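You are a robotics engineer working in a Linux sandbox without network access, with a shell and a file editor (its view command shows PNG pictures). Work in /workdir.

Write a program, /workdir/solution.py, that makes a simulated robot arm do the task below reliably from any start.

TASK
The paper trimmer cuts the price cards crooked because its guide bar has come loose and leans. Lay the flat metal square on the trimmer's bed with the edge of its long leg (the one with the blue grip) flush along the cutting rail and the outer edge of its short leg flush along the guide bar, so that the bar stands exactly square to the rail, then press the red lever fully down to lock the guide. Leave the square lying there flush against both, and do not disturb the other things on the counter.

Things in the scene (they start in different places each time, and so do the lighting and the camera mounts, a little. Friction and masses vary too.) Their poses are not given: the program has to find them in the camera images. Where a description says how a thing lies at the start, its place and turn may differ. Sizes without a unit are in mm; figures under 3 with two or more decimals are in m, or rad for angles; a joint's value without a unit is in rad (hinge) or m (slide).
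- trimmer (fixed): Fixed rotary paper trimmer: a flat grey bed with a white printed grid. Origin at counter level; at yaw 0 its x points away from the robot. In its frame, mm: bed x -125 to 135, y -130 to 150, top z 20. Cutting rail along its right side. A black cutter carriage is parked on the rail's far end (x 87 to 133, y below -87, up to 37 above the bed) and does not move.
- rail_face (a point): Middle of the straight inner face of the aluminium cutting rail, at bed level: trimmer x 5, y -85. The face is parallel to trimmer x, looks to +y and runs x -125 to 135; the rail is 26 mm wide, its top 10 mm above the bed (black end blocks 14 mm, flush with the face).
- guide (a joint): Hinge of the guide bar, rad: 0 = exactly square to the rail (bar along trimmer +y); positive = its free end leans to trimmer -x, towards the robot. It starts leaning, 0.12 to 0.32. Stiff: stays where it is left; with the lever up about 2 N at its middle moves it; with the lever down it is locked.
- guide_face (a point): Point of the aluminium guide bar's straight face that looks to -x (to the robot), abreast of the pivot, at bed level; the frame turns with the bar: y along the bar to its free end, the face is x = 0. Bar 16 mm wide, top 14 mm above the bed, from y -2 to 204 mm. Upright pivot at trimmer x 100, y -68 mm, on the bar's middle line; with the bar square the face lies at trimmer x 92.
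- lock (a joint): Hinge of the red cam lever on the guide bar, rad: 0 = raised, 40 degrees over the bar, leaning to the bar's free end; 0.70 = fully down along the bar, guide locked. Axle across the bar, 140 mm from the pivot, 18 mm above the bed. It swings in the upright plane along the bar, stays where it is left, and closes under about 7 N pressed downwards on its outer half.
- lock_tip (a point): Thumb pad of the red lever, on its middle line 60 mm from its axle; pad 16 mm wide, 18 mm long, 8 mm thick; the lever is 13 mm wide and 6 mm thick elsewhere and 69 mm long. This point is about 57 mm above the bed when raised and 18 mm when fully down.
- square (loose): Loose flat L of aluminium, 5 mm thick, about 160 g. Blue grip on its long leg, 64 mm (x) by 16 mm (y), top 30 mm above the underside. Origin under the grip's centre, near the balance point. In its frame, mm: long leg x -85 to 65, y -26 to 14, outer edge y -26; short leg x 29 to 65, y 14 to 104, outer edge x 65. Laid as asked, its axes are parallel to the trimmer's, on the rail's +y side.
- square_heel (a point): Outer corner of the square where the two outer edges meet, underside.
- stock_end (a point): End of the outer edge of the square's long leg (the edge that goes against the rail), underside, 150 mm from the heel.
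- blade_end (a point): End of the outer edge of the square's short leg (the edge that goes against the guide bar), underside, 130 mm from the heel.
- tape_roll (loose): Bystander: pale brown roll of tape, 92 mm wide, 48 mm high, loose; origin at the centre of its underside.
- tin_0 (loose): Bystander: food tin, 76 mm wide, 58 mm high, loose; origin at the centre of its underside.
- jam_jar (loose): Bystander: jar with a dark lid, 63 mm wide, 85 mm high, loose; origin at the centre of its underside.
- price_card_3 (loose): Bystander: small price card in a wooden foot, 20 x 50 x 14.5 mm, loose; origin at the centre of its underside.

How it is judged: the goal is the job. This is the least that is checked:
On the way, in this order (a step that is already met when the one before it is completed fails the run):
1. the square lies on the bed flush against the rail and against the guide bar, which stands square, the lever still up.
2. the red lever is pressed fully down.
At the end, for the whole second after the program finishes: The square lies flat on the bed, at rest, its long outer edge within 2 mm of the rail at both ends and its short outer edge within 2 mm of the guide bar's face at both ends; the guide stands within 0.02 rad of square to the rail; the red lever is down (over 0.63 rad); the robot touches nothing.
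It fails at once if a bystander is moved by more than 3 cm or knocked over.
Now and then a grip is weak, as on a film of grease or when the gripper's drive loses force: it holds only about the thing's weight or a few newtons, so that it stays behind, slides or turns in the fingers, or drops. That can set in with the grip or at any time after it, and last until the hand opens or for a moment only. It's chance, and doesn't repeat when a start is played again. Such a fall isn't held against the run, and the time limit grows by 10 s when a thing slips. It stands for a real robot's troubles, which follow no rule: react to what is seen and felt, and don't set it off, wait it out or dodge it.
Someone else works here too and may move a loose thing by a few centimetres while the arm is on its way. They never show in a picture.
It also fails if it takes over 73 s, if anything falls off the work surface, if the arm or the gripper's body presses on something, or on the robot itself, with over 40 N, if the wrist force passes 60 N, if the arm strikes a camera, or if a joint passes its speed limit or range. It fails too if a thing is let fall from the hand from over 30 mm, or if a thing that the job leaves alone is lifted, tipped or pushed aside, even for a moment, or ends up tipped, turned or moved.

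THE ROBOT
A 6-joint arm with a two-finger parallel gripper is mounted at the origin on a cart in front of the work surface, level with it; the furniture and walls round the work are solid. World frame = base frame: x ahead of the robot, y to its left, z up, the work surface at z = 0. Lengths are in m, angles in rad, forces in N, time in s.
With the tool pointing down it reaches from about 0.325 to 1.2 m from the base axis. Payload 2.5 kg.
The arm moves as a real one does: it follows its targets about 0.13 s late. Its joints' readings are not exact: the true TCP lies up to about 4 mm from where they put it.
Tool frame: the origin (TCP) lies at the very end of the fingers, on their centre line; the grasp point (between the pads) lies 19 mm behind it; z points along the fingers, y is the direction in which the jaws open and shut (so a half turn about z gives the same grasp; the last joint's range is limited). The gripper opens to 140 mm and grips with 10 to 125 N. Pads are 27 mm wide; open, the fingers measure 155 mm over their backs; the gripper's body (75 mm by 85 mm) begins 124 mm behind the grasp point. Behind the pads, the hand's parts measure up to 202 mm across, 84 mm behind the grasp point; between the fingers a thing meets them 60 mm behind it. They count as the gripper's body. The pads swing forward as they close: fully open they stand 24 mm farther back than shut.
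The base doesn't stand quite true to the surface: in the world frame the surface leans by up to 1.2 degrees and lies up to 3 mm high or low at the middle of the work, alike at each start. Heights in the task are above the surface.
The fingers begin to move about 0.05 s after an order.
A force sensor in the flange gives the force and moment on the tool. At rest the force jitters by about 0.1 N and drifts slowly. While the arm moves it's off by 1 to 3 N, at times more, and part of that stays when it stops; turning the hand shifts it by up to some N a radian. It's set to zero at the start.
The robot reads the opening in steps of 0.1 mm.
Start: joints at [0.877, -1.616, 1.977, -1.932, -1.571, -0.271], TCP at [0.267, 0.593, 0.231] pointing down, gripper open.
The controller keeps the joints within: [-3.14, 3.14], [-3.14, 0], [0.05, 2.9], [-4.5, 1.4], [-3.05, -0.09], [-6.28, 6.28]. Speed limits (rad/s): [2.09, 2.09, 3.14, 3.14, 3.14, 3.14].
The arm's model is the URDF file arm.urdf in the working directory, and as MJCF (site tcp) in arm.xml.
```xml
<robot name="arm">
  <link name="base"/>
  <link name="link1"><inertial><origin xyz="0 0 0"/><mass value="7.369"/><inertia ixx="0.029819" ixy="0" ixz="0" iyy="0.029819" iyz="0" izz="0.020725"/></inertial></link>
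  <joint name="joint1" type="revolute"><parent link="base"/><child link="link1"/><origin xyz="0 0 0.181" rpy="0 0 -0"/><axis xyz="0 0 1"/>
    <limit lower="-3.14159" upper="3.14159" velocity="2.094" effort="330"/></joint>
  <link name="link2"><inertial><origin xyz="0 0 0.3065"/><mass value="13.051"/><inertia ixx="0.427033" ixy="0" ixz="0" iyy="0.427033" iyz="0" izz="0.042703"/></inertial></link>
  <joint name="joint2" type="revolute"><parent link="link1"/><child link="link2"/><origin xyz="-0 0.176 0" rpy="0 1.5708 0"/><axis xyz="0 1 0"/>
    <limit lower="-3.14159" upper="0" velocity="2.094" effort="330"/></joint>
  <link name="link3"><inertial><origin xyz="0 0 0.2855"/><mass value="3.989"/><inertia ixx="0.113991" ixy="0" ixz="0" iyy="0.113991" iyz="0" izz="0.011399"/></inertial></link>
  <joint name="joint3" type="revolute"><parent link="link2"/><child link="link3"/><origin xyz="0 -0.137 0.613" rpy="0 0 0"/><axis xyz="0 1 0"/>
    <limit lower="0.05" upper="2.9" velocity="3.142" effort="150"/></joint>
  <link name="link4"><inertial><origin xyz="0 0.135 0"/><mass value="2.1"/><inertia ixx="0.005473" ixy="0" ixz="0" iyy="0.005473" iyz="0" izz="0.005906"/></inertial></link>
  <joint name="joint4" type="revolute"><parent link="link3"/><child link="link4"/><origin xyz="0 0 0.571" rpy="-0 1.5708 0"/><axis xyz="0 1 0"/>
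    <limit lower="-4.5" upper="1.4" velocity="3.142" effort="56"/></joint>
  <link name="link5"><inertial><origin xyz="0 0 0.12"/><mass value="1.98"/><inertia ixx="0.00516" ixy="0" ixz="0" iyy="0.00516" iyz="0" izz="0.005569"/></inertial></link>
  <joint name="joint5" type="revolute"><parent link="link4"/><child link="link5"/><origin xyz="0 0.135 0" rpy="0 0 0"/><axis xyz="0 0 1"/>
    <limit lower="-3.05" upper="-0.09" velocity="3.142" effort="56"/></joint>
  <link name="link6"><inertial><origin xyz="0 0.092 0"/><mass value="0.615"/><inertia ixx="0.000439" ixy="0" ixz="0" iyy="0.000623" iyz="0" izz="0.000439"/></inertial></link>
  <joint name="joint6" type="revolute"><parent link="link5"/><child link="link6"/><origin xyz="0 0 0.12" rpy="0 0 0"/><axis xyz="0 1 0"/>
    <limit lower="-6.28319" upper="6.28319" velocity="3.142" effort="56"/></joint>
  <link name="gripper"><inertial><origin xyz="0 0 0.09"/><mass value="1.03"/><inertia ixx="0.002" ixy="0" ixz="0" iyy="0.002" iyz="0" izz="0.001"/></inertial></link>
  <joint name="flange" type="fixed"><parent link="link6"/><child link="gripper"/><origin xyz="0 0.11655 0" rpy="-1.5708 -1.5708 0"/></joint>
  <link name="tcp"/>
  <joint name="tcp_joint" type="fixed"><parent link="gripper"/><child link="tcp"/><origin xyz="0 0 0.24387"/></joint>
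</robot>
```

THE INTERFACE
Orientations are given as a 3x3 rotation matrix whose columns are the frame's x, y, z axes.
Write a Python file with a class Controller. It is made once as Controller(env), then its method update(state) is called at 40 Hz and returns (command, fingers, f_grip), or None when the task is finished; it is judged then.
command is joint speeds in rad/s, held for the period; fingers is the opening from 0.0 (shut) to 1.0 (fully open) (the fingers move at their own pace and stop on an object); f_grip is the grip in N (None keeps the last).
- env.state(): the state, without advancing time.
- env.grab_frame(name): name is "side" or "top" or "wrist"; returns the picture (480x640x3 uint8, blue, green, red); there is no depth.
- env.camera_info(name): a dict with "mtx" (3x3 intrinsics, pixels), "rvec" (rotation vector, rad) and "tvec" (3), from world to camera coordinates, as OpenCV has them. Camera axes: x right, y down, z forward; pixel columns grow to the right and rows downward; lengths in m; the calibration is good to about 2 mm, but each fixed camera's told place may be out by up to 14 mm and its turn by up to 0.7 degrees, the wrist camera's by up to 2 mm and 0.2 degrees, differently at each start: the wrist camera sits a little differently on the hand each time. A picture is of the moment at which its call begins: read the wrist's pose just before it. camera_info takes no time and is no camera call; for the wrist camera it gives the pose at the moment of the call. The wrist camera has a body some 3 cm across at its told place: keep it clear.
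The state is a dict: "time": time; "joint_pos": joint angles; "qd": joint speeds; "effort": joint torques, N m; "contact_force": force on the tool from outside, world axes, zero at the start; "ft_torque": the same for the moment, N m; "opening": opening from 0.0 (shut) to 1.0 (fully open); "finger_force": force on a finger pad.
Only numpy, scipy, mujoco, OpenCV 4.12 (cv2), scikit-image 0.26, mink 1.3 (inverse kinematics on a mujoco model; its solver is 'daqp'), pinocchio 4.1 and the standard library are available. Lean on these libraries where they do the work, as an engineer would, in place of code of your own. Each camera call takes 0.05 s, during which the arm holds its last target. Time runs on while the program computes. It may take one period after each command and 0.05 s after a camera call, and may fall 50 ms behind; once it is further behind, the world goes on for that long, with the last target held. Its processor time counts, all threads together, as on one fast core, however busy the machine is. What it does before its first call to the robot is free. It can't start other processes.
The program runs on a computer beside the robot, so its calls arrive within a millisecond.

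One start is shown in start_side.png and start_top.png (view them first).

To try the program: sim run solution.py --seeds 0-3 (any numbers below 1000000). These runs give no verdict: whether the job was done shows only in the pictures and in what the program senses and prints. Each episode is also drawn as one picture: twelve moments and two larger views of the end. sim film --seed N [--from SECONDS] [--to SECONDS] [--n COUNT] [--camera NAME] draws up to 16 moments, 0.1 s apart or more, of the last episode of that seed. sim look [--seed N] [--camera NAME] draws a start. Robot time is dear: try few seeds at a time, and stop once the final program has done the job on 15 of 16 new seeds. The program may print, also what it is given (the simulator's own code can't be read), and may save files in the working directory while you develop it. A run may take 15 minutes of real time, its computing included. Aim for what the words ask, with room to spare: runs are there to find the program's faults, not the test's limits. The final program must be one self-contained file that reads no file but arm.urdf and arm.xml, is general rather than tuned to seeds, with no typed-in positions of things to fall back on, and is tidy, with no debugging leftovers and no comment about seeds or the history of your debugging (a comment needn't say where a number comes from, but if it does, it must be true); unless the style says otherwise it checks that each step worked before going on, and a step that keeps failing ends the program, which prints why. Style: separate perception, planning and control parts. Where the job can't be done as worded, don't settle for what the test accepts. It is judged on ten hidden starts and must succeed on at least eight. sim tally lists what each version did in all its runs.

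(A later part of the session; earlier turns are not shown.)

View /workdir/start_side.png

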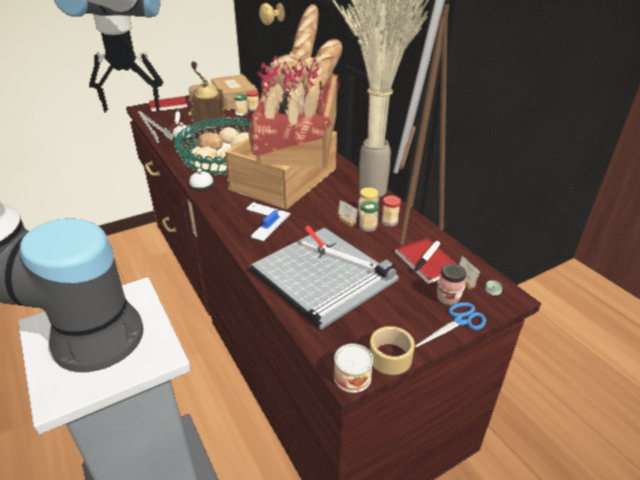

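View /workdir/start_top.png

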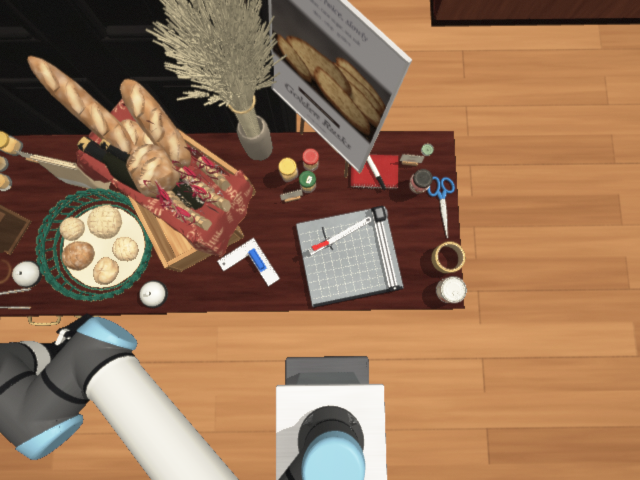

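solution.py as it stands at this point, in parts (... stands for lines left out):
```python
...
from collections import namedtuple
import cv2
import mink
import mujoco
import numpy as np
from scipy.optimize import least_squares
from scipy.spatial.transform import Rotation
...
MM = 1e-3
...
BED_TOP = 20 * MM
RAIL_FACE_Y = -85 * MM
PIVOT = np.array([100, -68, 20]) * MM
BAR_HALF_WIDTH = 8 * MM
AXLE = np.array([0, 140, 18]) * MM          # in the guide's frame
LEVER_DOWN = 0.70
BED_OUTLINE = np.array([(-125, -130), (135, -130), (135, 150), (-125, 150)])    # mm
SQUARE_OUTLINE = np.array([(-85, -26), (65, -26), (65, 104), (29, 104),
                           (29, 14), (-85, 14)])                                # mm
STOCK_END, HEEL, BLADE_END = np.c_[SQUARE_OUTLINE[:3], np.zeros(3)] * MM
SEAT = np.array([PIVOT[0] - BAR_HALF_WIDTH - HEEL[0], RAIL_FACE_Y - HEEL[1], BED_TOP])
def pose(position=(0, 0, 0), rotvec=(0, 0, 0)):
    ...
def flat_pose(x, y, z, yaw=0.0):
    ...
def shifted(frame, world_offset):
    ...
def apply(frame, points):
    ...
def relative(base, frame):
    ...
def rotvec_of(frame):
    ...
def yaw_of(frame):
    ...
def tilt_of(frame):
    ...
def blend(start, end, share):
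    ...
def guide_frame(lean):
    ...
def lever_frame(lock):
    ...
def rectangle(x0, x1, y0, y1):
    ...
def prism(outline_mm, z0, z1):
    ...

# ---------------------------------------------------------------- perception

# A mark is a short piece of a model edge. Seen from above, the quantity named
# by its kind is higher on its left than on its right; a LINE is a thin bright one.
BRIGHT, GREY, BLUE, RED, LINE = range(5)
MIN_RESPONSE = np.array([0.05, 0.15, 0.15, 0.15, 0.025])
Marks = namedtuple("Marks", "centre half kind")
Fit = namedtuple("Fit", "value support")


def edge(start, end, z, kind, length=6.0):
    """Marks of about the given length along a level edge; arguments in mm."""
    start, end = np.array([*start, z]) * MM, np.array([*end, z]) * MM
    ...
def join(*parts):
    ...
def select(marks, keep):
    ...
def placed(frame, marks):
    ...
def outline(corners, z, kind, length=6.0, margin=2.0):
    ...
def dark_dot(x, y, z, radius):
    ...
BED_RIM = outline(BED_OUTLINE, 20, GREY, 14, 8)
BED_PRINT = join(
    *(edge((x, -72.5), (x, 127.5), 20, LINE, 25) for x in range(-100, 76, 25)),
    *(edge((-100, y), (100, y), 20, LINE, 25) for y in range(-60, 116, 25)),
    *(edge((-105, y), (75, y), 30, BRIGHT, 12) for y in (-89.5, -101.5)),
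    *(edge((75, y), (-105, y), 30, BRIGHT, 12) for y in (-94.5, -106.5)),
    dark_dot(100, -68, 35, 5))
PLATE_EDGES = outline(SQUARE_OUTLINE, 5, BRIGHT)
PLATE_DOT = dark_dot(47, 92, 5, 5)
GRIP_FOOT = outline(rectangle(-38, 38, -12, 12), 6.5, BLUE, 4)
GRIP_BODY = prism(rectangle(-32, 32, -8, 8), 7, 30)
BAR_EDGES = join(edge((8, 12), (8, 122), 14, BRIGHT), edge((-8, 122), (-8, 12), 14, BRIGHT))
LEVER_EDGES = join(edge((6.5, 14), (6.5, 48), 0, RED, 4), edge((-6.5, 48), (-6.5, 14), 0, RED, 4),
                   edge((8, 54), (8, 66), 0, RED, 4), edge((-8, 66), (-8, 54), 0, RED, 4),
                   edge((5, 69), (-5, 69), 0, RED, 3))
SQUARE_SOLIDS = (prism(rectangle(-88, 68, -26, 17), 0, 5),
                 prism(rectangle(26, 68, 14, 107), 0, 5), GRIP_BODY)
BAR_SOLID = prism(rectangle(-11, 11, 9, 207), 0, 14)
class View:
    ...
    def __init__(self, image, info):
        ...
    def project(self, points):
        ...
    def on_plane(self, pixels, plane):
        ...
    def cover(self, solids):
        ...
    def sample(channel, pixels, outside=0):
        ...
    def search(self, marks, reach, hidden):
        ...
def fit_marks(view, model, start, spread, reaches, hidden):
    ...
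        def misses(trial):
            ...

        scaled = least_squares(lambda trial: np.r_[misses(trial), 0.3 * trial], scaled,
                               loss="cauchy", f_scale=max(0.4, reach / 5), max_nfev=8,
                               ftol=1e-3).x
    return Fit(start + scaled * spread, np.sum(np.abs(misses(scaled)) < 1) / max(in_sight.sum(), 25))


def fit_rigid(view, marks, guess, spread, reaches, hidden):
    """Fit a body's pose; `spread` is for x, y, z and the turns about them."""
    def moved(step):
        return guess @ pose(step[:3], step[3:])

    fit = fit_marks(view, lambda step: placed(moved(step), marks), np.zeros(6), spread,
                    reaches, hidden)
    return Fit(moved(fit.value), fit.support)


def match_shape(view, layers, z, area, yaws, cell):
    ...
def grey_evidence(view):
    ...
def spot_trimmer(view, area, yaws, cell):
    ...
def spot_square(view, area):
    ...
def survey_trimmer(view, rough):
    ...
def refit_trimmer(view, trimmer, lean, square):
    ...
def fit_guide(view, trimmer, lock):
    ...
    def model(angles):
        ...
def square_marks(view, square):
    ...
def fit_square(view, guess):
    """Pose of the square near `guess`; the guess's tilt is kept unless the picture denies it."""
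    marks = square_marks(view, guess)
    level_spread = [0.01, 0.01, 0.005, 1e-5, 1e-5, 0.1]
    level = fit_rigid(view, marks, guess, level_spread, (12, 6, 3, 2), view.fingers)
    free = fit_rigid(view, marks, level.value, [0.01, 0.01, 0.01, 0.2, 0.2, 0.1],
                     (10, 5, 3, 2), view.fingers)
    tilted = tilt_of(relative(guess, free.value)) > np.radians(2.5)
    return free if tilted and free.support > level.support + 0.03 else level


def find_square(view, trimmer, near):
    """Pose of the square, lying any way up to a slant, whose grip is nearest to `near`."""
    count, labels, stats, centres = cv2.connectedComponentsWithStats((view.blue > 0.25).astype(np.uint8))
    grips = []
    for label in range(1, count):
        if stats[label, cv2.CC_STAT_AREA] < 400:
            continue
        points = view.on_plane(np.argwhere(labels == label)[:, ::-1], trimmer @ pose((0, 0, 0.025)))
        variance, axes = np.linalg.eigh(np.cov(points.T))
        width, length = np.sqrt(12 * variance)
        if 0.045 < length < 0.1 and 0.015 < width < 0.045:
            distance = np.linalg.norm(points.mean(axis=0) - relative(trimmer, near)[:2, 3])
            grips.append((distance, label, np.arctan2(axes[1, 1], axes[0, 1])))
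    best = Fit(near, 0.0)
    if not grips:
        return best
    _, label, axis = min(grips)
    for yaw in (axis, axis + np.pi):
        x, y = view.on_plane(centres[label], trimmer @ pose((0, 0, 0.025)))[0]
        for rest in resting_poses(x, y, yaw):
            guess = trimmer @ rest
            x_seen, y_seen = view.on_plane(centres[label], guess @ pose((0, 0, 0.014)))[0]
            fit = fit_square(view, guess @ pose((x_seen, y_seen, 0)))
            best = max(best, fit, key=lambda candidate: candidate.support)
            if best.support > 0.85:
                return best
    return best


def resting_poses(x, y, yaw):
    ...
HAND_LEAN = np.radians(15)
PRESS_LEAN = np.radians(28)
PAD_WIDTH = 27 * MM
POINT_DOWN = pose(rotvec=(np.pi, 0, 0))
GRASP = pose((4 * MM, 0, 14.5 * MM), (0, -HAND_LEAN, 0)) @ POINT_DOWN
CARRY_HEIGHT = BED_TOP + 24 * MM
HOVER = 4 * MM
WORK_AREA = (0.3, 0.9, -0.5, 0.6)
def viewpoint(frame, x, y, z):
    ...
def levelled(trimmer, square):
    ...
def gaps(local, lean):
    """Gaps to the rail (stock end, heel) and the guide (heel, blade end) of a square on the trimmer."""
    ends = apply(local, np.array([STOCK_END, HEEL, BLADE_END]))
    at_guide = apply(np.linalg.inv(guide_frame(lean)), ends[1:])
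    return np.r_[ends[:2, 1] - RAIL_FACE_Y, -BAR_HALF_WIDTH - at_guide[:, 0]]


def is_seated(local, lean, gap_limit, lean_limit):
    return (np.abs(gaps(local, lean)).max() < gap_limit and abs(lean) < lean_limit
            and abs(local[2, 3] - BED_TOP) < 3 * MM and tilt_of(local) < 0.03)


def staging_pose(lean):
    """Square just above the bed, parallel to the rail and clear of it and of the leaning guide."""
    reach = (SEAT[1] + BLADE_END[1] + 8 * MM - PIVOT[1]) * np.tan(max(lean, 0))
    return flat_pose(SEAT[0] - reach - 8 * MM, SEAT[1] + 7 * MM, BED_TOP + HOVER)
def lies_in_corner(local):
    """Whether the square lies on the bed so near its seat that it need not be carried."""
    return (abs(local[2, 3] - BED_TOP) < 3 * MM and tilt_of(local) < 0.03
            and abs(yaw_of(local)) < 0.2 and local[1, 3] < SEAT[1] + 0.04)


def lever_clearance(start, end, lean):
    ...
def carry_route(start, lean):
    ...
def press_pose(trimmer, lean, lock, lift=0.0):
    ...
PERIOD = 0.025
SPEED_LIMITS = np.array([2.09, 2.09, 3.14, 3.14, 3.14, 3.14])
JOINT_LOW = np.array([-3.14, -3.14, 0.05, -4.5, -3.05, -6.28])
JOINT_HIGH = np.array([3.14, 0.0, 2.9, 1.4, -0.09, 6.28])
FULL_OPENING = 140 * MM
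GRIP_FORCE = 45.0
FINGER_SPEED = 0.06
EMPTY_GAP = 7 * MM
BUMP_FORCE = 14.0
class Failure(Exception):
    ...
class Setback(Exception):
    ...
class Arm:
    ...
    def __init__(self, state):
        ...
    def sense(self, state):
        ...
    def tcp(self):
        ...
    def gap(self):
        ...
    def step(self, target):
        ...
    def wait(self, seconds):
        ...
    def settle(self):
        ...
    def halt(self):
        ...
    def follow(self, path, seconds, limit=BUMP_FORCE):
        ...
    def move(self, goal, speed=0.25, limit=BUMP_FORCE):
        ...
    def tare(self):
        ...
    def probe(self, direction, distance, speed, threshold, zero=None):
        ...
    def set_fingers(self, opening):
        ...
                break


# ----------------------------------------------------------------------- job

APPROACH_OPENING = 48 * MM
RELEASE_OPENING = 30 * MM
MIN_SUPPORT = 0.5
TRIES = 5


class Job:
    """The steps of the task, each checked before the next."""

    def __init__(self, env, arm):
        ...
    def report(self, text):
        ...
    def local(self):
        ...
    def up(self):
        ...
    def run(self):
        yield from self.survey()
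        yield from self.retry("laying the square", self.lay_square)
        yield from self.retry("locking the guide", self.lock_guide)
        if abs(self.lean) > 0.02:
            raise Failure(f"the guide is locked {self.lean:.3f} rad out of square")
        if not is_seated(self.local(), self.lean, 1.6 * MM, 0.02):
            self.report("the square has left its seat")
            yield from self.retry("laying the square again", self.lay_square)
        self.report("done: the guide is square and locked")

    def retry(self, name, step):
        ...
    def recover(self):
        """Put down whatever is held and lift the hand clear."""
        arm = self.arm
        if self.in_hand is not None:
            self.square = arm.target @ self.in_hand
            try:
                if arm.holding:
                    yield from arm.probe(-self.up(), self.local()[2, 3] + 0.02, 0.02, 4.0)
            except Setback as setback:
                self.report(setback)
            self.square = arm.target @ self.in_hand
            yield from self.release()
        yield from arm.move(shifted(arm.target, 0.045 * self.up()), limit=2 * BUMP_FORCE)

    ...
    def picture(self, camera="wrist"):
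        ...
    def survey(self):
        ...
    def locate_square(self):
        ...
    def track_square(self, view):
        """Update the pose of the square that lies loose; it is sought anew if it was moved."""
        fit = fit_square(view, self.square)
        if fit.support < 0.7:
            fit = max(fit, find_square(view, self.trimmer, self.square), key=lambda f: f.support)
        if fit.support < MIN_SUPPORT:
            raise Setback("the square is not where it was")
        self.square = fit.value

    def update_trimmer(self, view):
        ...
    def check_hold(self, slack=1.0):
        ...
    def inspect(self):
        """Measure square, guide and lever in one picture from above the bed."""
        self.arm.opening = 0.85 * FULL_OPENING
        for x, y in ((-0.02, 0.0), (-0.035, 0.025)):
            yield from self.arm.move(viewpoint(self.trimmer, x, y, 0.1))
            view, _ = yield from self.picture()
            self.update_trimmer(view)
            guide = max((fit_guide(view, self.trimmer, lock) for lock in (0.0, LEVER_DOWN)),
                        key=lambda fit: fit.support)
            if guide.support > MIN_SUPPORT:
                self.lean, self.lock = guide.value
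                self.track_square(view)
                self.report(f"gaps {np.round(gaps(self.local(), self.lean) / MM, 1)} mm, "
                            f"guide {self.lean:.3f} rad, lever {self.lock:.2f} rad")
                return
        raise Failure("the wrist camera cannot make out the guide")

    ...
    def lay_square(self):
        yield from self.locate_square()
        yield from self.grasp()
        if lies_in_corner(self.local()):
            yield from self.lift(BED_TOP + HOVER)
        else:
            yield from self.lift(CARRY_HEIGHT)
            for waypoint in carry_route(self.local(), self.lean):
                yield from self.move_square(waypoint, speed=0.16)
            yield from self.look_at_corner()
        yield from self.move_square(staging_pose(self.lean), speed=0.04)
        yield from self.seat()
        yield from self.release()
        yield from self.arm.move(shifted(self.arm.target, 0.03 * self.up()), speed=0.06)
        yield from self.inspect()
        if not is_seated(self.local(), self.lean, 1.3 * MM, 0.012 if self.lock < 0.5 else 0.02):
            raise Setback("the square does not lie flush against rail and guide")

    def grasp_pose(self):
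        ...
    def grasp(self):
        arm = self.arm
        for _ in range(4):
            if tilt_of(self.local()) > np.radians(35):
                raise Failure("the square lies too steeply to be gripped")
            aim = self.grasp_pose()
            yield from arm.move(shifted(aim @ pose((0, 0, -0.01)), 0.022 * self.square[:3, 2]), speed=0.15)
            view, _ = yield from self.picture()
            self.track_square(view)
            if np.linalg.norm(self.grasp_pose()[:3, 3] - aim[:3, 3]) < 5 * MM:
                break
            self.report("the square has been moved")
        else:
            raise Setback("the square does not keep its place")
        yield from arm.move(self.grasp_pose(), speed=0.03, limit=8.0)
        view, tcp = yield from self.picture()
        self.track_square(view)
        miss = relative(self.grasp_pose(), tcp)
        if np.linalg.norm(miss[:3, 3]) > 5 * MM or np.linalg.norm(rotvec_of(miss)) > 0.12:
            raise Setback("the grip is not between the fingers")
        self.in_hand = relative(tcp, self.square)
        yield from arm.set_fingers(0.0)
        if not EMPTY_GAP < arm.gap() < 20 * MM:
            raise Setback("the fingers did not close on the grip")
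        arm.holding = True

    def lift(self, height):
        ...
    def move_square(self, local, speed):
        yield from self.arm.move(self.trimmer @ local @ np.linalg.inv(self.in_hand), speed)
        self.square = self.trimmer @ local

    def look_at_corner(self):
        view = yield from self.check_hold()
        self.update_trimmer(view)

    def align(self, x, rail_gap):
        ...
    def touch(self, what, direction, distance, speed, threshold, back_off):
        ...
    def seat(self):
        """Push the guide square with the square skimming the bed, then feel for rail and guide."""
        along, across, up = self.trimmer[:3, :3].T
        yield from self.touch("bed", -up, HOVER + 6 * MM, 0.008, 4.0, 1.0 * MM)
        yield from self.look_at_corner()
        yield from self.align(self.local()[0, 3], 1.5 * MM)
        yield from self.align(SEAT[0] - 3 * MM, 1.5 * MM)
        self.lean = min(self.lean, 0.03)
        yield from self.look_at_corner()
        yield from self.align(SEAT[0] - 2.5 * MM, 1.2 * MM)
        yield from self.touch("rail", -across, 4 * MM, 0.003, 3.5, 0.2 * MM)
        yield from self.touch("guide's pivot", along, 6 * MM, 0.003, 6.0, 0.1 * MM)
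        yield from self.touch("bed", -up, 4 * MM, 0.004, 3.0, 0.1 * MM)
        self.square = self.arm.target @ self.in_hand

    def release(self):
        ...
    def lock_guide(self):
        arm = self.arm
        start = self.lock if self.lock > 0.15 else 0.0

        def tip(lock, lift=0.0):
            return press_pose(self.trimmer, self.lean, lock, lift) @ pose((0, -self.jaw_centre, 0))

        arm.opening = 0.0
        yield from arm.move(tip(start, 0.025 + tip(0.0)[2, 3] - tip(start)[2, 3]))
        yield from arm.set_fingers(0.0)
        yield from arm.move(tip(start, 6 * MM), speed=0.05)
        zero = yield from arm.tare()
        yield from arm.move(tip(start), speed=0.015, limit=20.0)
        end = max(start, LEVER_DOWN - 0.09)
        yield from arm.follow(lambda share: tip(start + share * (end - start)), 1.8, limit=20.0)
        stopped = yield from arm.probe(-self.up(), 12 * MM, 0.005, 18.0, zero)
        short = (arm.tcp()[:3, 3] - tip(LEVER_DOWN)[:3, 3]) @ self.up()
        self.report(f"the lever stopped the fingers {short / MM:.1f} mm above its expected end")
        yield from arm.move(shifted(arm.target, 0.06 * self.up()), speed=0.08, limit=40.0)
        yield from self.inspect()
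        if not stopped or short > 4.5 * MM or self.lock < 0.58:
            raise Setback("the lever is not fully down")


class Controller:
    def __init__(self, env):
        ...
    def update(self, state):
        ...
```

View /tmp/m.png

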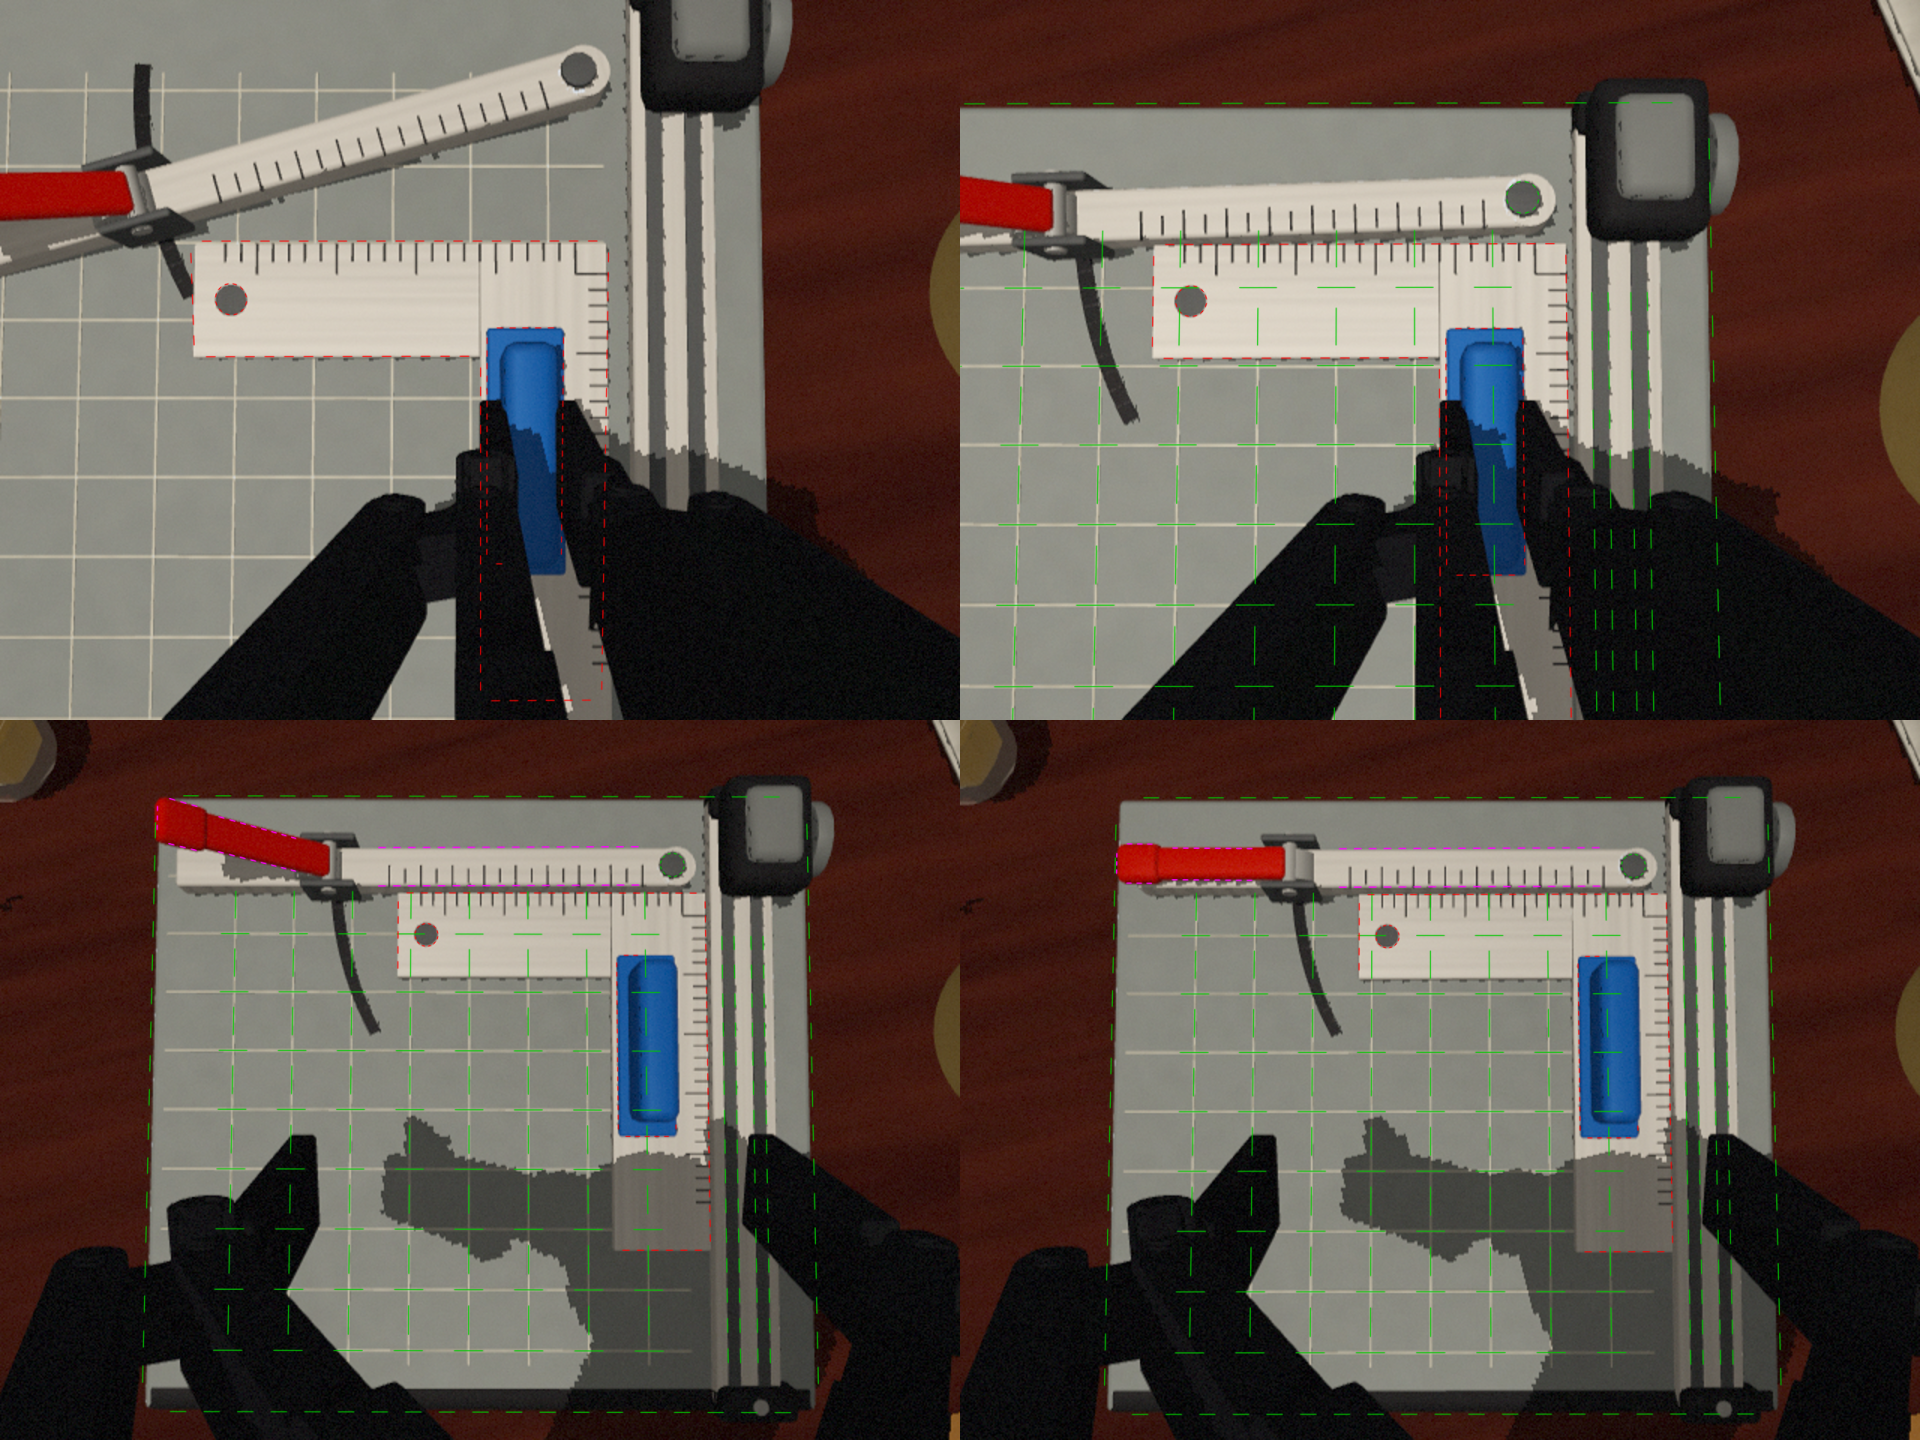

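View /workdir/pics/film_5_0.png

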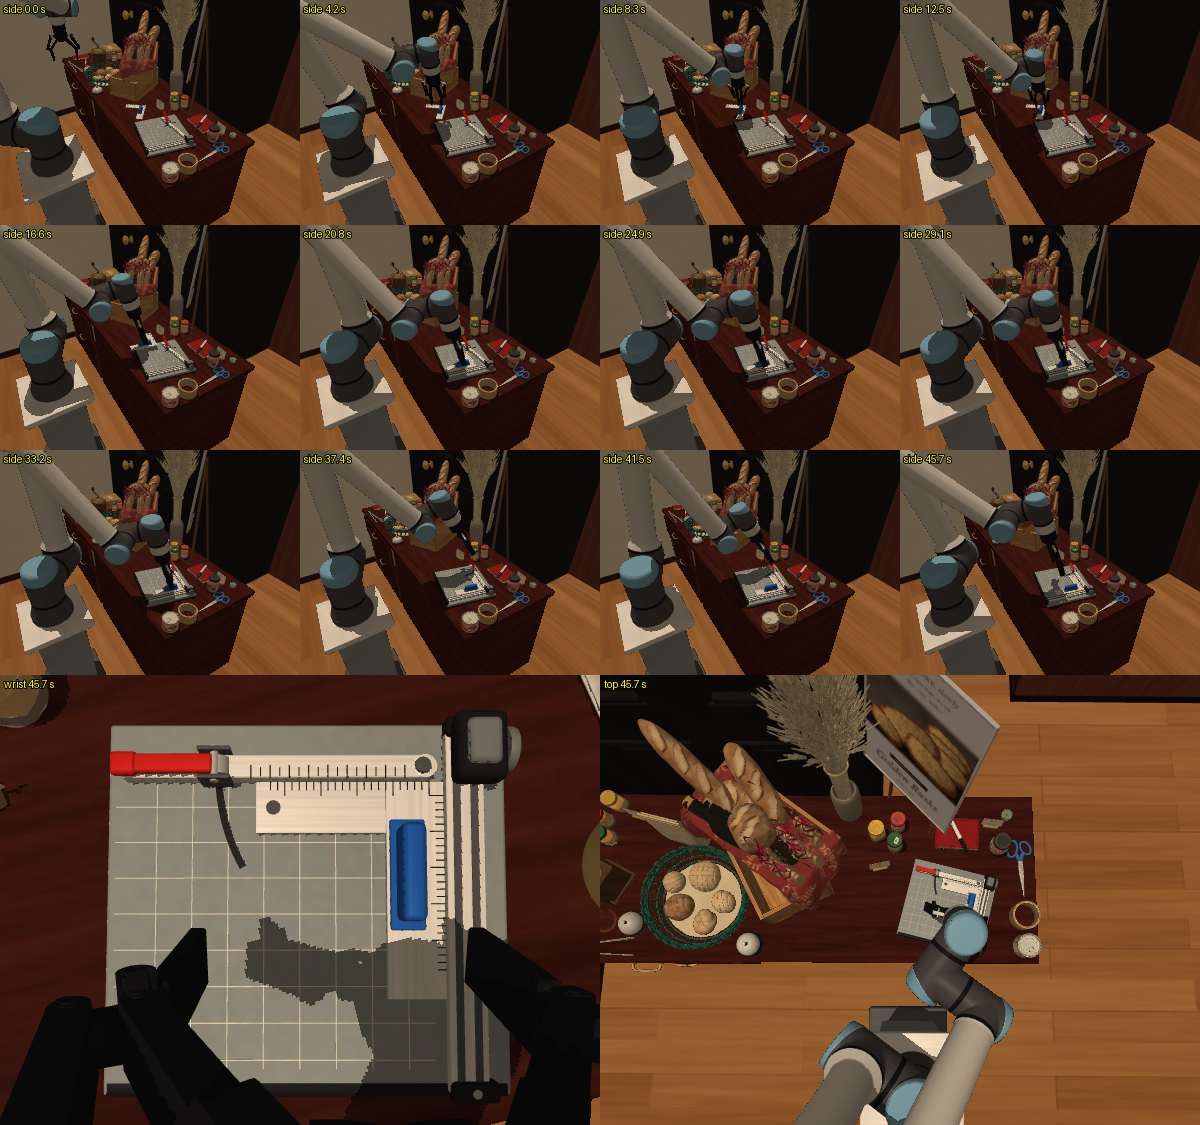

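```bash
cd /workdir; python3 - <<'E'
s=open('solution.py').read()
def rep(a,b):
    global s
    assert s.count(a)==1,a
    s=s.replace(a,b)
rep('''    level = fit_rigid(view, marks, guess, level_spread, (12, 6, 3, 2), view.fingers)
    free = fit_rigid(view, marks, level.value, [0.01, 0.01, 0.01, 0.2, 0.2, 0.1],
                     (10, 5, 3, 2), view.fingers)
''','''    free_spread = [0.01, 0.01, 0.01, 0.2, 0.2, 0.1]
    level = best_of(fit_rigid(view, marks, guess, level_spread, reaches, view.fingers)
                    for reaches in ((3, 2), (7, 4, 2), (13, 6, 3, 2)))
    free = best_of(fit_rigid(view, marks, level.value, free_spread, reaches, view.fingers)
                   for reaches in ((4, 3, 2), (10, 5, 3, 2)))
''')
rep('''def fit_rigid(''','''def best_of(fits):
    """The best supported fit; the first convincing one ends the search."""
    best = None
    for fit in fits:
        if best is None or fit.support > best.support:
            best = fit
        if best.support > CONVINCING:
            break
    return best


def fit_rigid(''')
rep('''Marks = namedtuple''','''MIN_SUPPORT, CONVINCING = 0.5, 0.88
Marks = namedtuple''')
rep('''MIN_SUPPORT = 0.5
''','')
rep('''    best = Fit(near, 0.0)
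    if not grips:
        return best
    _, label, axis = min(grips)
    for yaw in (axis, axis + np.pi):
        x, y = view.on_plane(centres[label], trimmer @ pose((0, 0, 0.025)))[0]
        for rest in resting_poses(x, y, yaw):
            guess = trimmer @ rest
            x_seen, y_seen = view.on_plane(centres[label], guess @ pose((0, 0, 0.014)))[0]
            fit = fit_square(view, guess @ pose((x_seen, y_seen, 0)))
            best = max(best, fit, key=lambda candidate: candidate.support)
            if best.support > 0.85:
                return best
    return best
''','''    if not grips:
        return Fit(near, 0.0)
    _, label, axis = min(grips)
    x, y = view.on_plane(centres[label], grip_level)[0]

    def under_grip(guess):
        return guess @ pose((*view.on_plane(centres[label], guess @ pose((0, 0, 0.014)))[0], 0))

    yaws = sorted((axis, axis + np.pi), key=lambda yaw: -np.cos(yaw - yaw_of(expected)))
    return best_of(fit_square(view, under_grip(trimmer @ rest))
                   for yaw in yaws for rest in resting_poses(x, y, yaw))
''')
rep('''    grips = []
''','''    expected, grip_level = relative(trimmer, near), trimmer @ pose((0, 0, 0.025))
    grips = []
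''')
rep('[:, ::-1], trimmer @ pose((0, 0, 0.025)))','[:, ::-1], grip_level)')
rep('relative(trimmer, near)[:2, 3])','expected[:2, 3])')
rep('''fit = max(fit, find_square(view, self.trimmer, self.square), key=lambda f: f.support)''','''fit = best_of((fit, find_square(view, self.trimmer, self.square)))''')
rep('''            guide = max((fit_guide(view, self.trimmer, lock) for lock in (0.0, LEVER_DOWN)),
                        key=lambda fit: fit.support)
''','''            guide = best_of(fit_guide(view, self.trimmer, lock) for lock in (0.0, LEVER_DOWN))
''')
rep('''def is_seated(local, lean, gap_limit, lean_limit):
    return (np.abs(gaps(local, lean)).max() < gap_limit and abs(lean) < lean_limit
            and abs(local[2, 3] - BED_TOP) < 3 * MM and tilt_of(local) < 0.03)
''','''def lies_on_bed(local):
    return abs(local[2, 3] - BED_TOP) < 4 * MM and tilt_of(local) < 0.03


def is_seated(local, lean, gap_limit):
    return lies_on_bed(local) and np.abs(gaps(local, lean)).max() < gap_limit


def lean_at_blade(local):
    """The guide's lean when its face touches the end of the square's short leg."""
    x, y, _ = apply(local, BLADE_END) - PIVOT
    return np.arctan2(-x, y) - np.arcsin(BAR_HALF_WIDTH / np.hypot(x, y))
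''')
rep('''    return (abs(local[2, 3] - BED_TOP) < 3 * MM and tilt_of(local) < 0.03
            and abs(yaw_of(local)) < 0.2 and local[1, 3] < SEAT[1] + 0.04)
''','''    return lies_on_bed(local) and abs(yaw_of(local)) < 0.2 and local[1, 3] < SEAT[1] + 0.04
''')
rep('1.6 * MM, 0.02)','1.6 * MM)')
rep('''        if not is_seated(self.local(), self.lean, 1.3 * MM, 0.012 if self.lock < 0.5 else 0.02):
            raise Setback("the square does not lie flush against rail and guide")
''','''        if self.lean < -0.02:
            raise Failure("the guide has been pushed past square")
        if not is_seated(self.local(), self.lean, 1.3 * MM):
            raise Setback("the square does not lie flush against rail and guide")
        if self.lean > 0.013 and self.lock < LEVER_DOWN / 2:
            raise Setback("the guide still leans")
''')
rep('''        yield from self.arm.move(self.trimmer @ local @ np.linalg.inv(self.in_hand), speed)
''','''        yield from self.arm.move(self.trimmer @ local @ relative(self.square, self.arm.target), speed)
''')
rep('''        self.lean = min(self.lean, 0.03)
''','')
rep('''        view = yield from self.check_hold()
        self.update_trimmer(view)
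''','''        view = yield from self.check_hold()
        self.lean = min(self.lean, lean_at_blade(self.local()))
        self.update_trimmer(view)
''')
rep('0.022 * self.square[:3, 2])','0.017 * self.square[:3, 2])')
rep('speed=0.03, limit=8.0','speed=0.025, limit=8.0')
rep('0.005, 18.0, zero','0.005, 15.0, zero')
rep('self.local()[2, 3] + 0.02, 0.02, 4.0','self.local()[2, 3] + 0.02, 0.015, 4.0')
open('solution.py','w').write(s)
E
cat solution.py dev/tail.py > dev/run.py; sim run dev/run.py --seeds 1-4
```

```text
seed 1: ran (29.52 s)
  peaks (forces smoothed over 0.04 s; joint_speed as a share of its limit): {'wrist_N': 17.17, 'joint_speed': 0.74}
  printed:
      2.2 s  trimmer found; the guide leans 0.184 rad
     20.4 s  gaps [-0.2  0.1 -0.1 -0. ] mm, guide 0.002 rad, lever -0.02 rad
     26.1 s  the lever stopped the fingers 0.3 mm above its expected end
     28.2 s  gaps [-0.1  0.2 -0.2  0.3] mm, guide -0.002 rad, lever 0.67 rad
     28.2 s  done: the guide is square and locked
    log 4
seed 2: ran (30.87 s)
  peaks (forces smoothed over 0.04 s; joint_speed as a share of its limit): {'wrist_N': 17.23, 'joint_speed': 0.7}; upsets: ['square was moved 19 mm at 3.5 s']
  printed:
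      2.4 s  trimmer found; the guide leans 0.240 rad
     21.9 s  gaps [-0.2  0.1 -0.1 -0.2] mm, guide 0.003 rad, lever -0.03 rad
     27.4 s  the lever stopped the fingers 1.0 mm above its expected end
     29.5 s  gaps [-0.1  0.2 -0.2  0.2] mm, guide -0.001 rad, lever 0.66 rad
     29.5 s  done: the guide is square and locked
    log 3
seed 3: ran (31.32 s)
  peaks (forces smoothed over 0.04 s; joint_speed as a share of its limit): {'wrist_N': 17.8, 'joint_speed': 0.75}; upsets: ['square was moved 25 mm at 1.1 s']
  printed:
      2.5 s  trimmer found; the guide leans 0.141 rad
     21.9 s  gaps [ 0.2 -0.2 -0.2 -0.5] mm, guide 0.000 rad, lever -0.05 rad
     27.9 s  the lever stopped the fingers -0.9 mm above its expected end
     30.0 s  gaps [ 0.2 -0.2 -0.2 -0.1] mm, guide -0.004 rad, lever 0.67 rad
     30.0 s  done: the guide is square and locked
    log 2
seed 4: ran (45.38 s, 0.05 s of it while the program computed)
  peaks (forces smoothed over 0.04 s; joint_speed as a share of its limit): {'wrist_N': 16.69, 'joint_speed': 0.68}
  printed:
      2.4 s  trimmer found; the guide leans 0.248 rad
      8.5 s  laying the square: the square slipped out of the fingers
     16.7 s  laying the square: the square slipped out of the fingers
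     36.4 s  gaps [-0.1 -0.3 -0.  -0.6] mm, guide 0.003 rad, lever -0.07 rad
     41.9 s  the lever stopped the fingers 0.9 mm above its expected end
     44.0 s  gaps [ 0.1 -0.2 -0.1 -0.1] mm, guide -0.002 rad, lever 0.64 rad
     44.0 s  done: the guide is square and locked
    log 5
seed 1 drawn, picture: /workdir/pics/film_9_1.png
seed 2 drawn, picture: /workdir/pics/film_9_2.png
seed 3 drawn, picture: /workdir/pics/film_9_3.png
seed 4 drawn, picture: /workdir/pics/film_9_4.png
4 run
```

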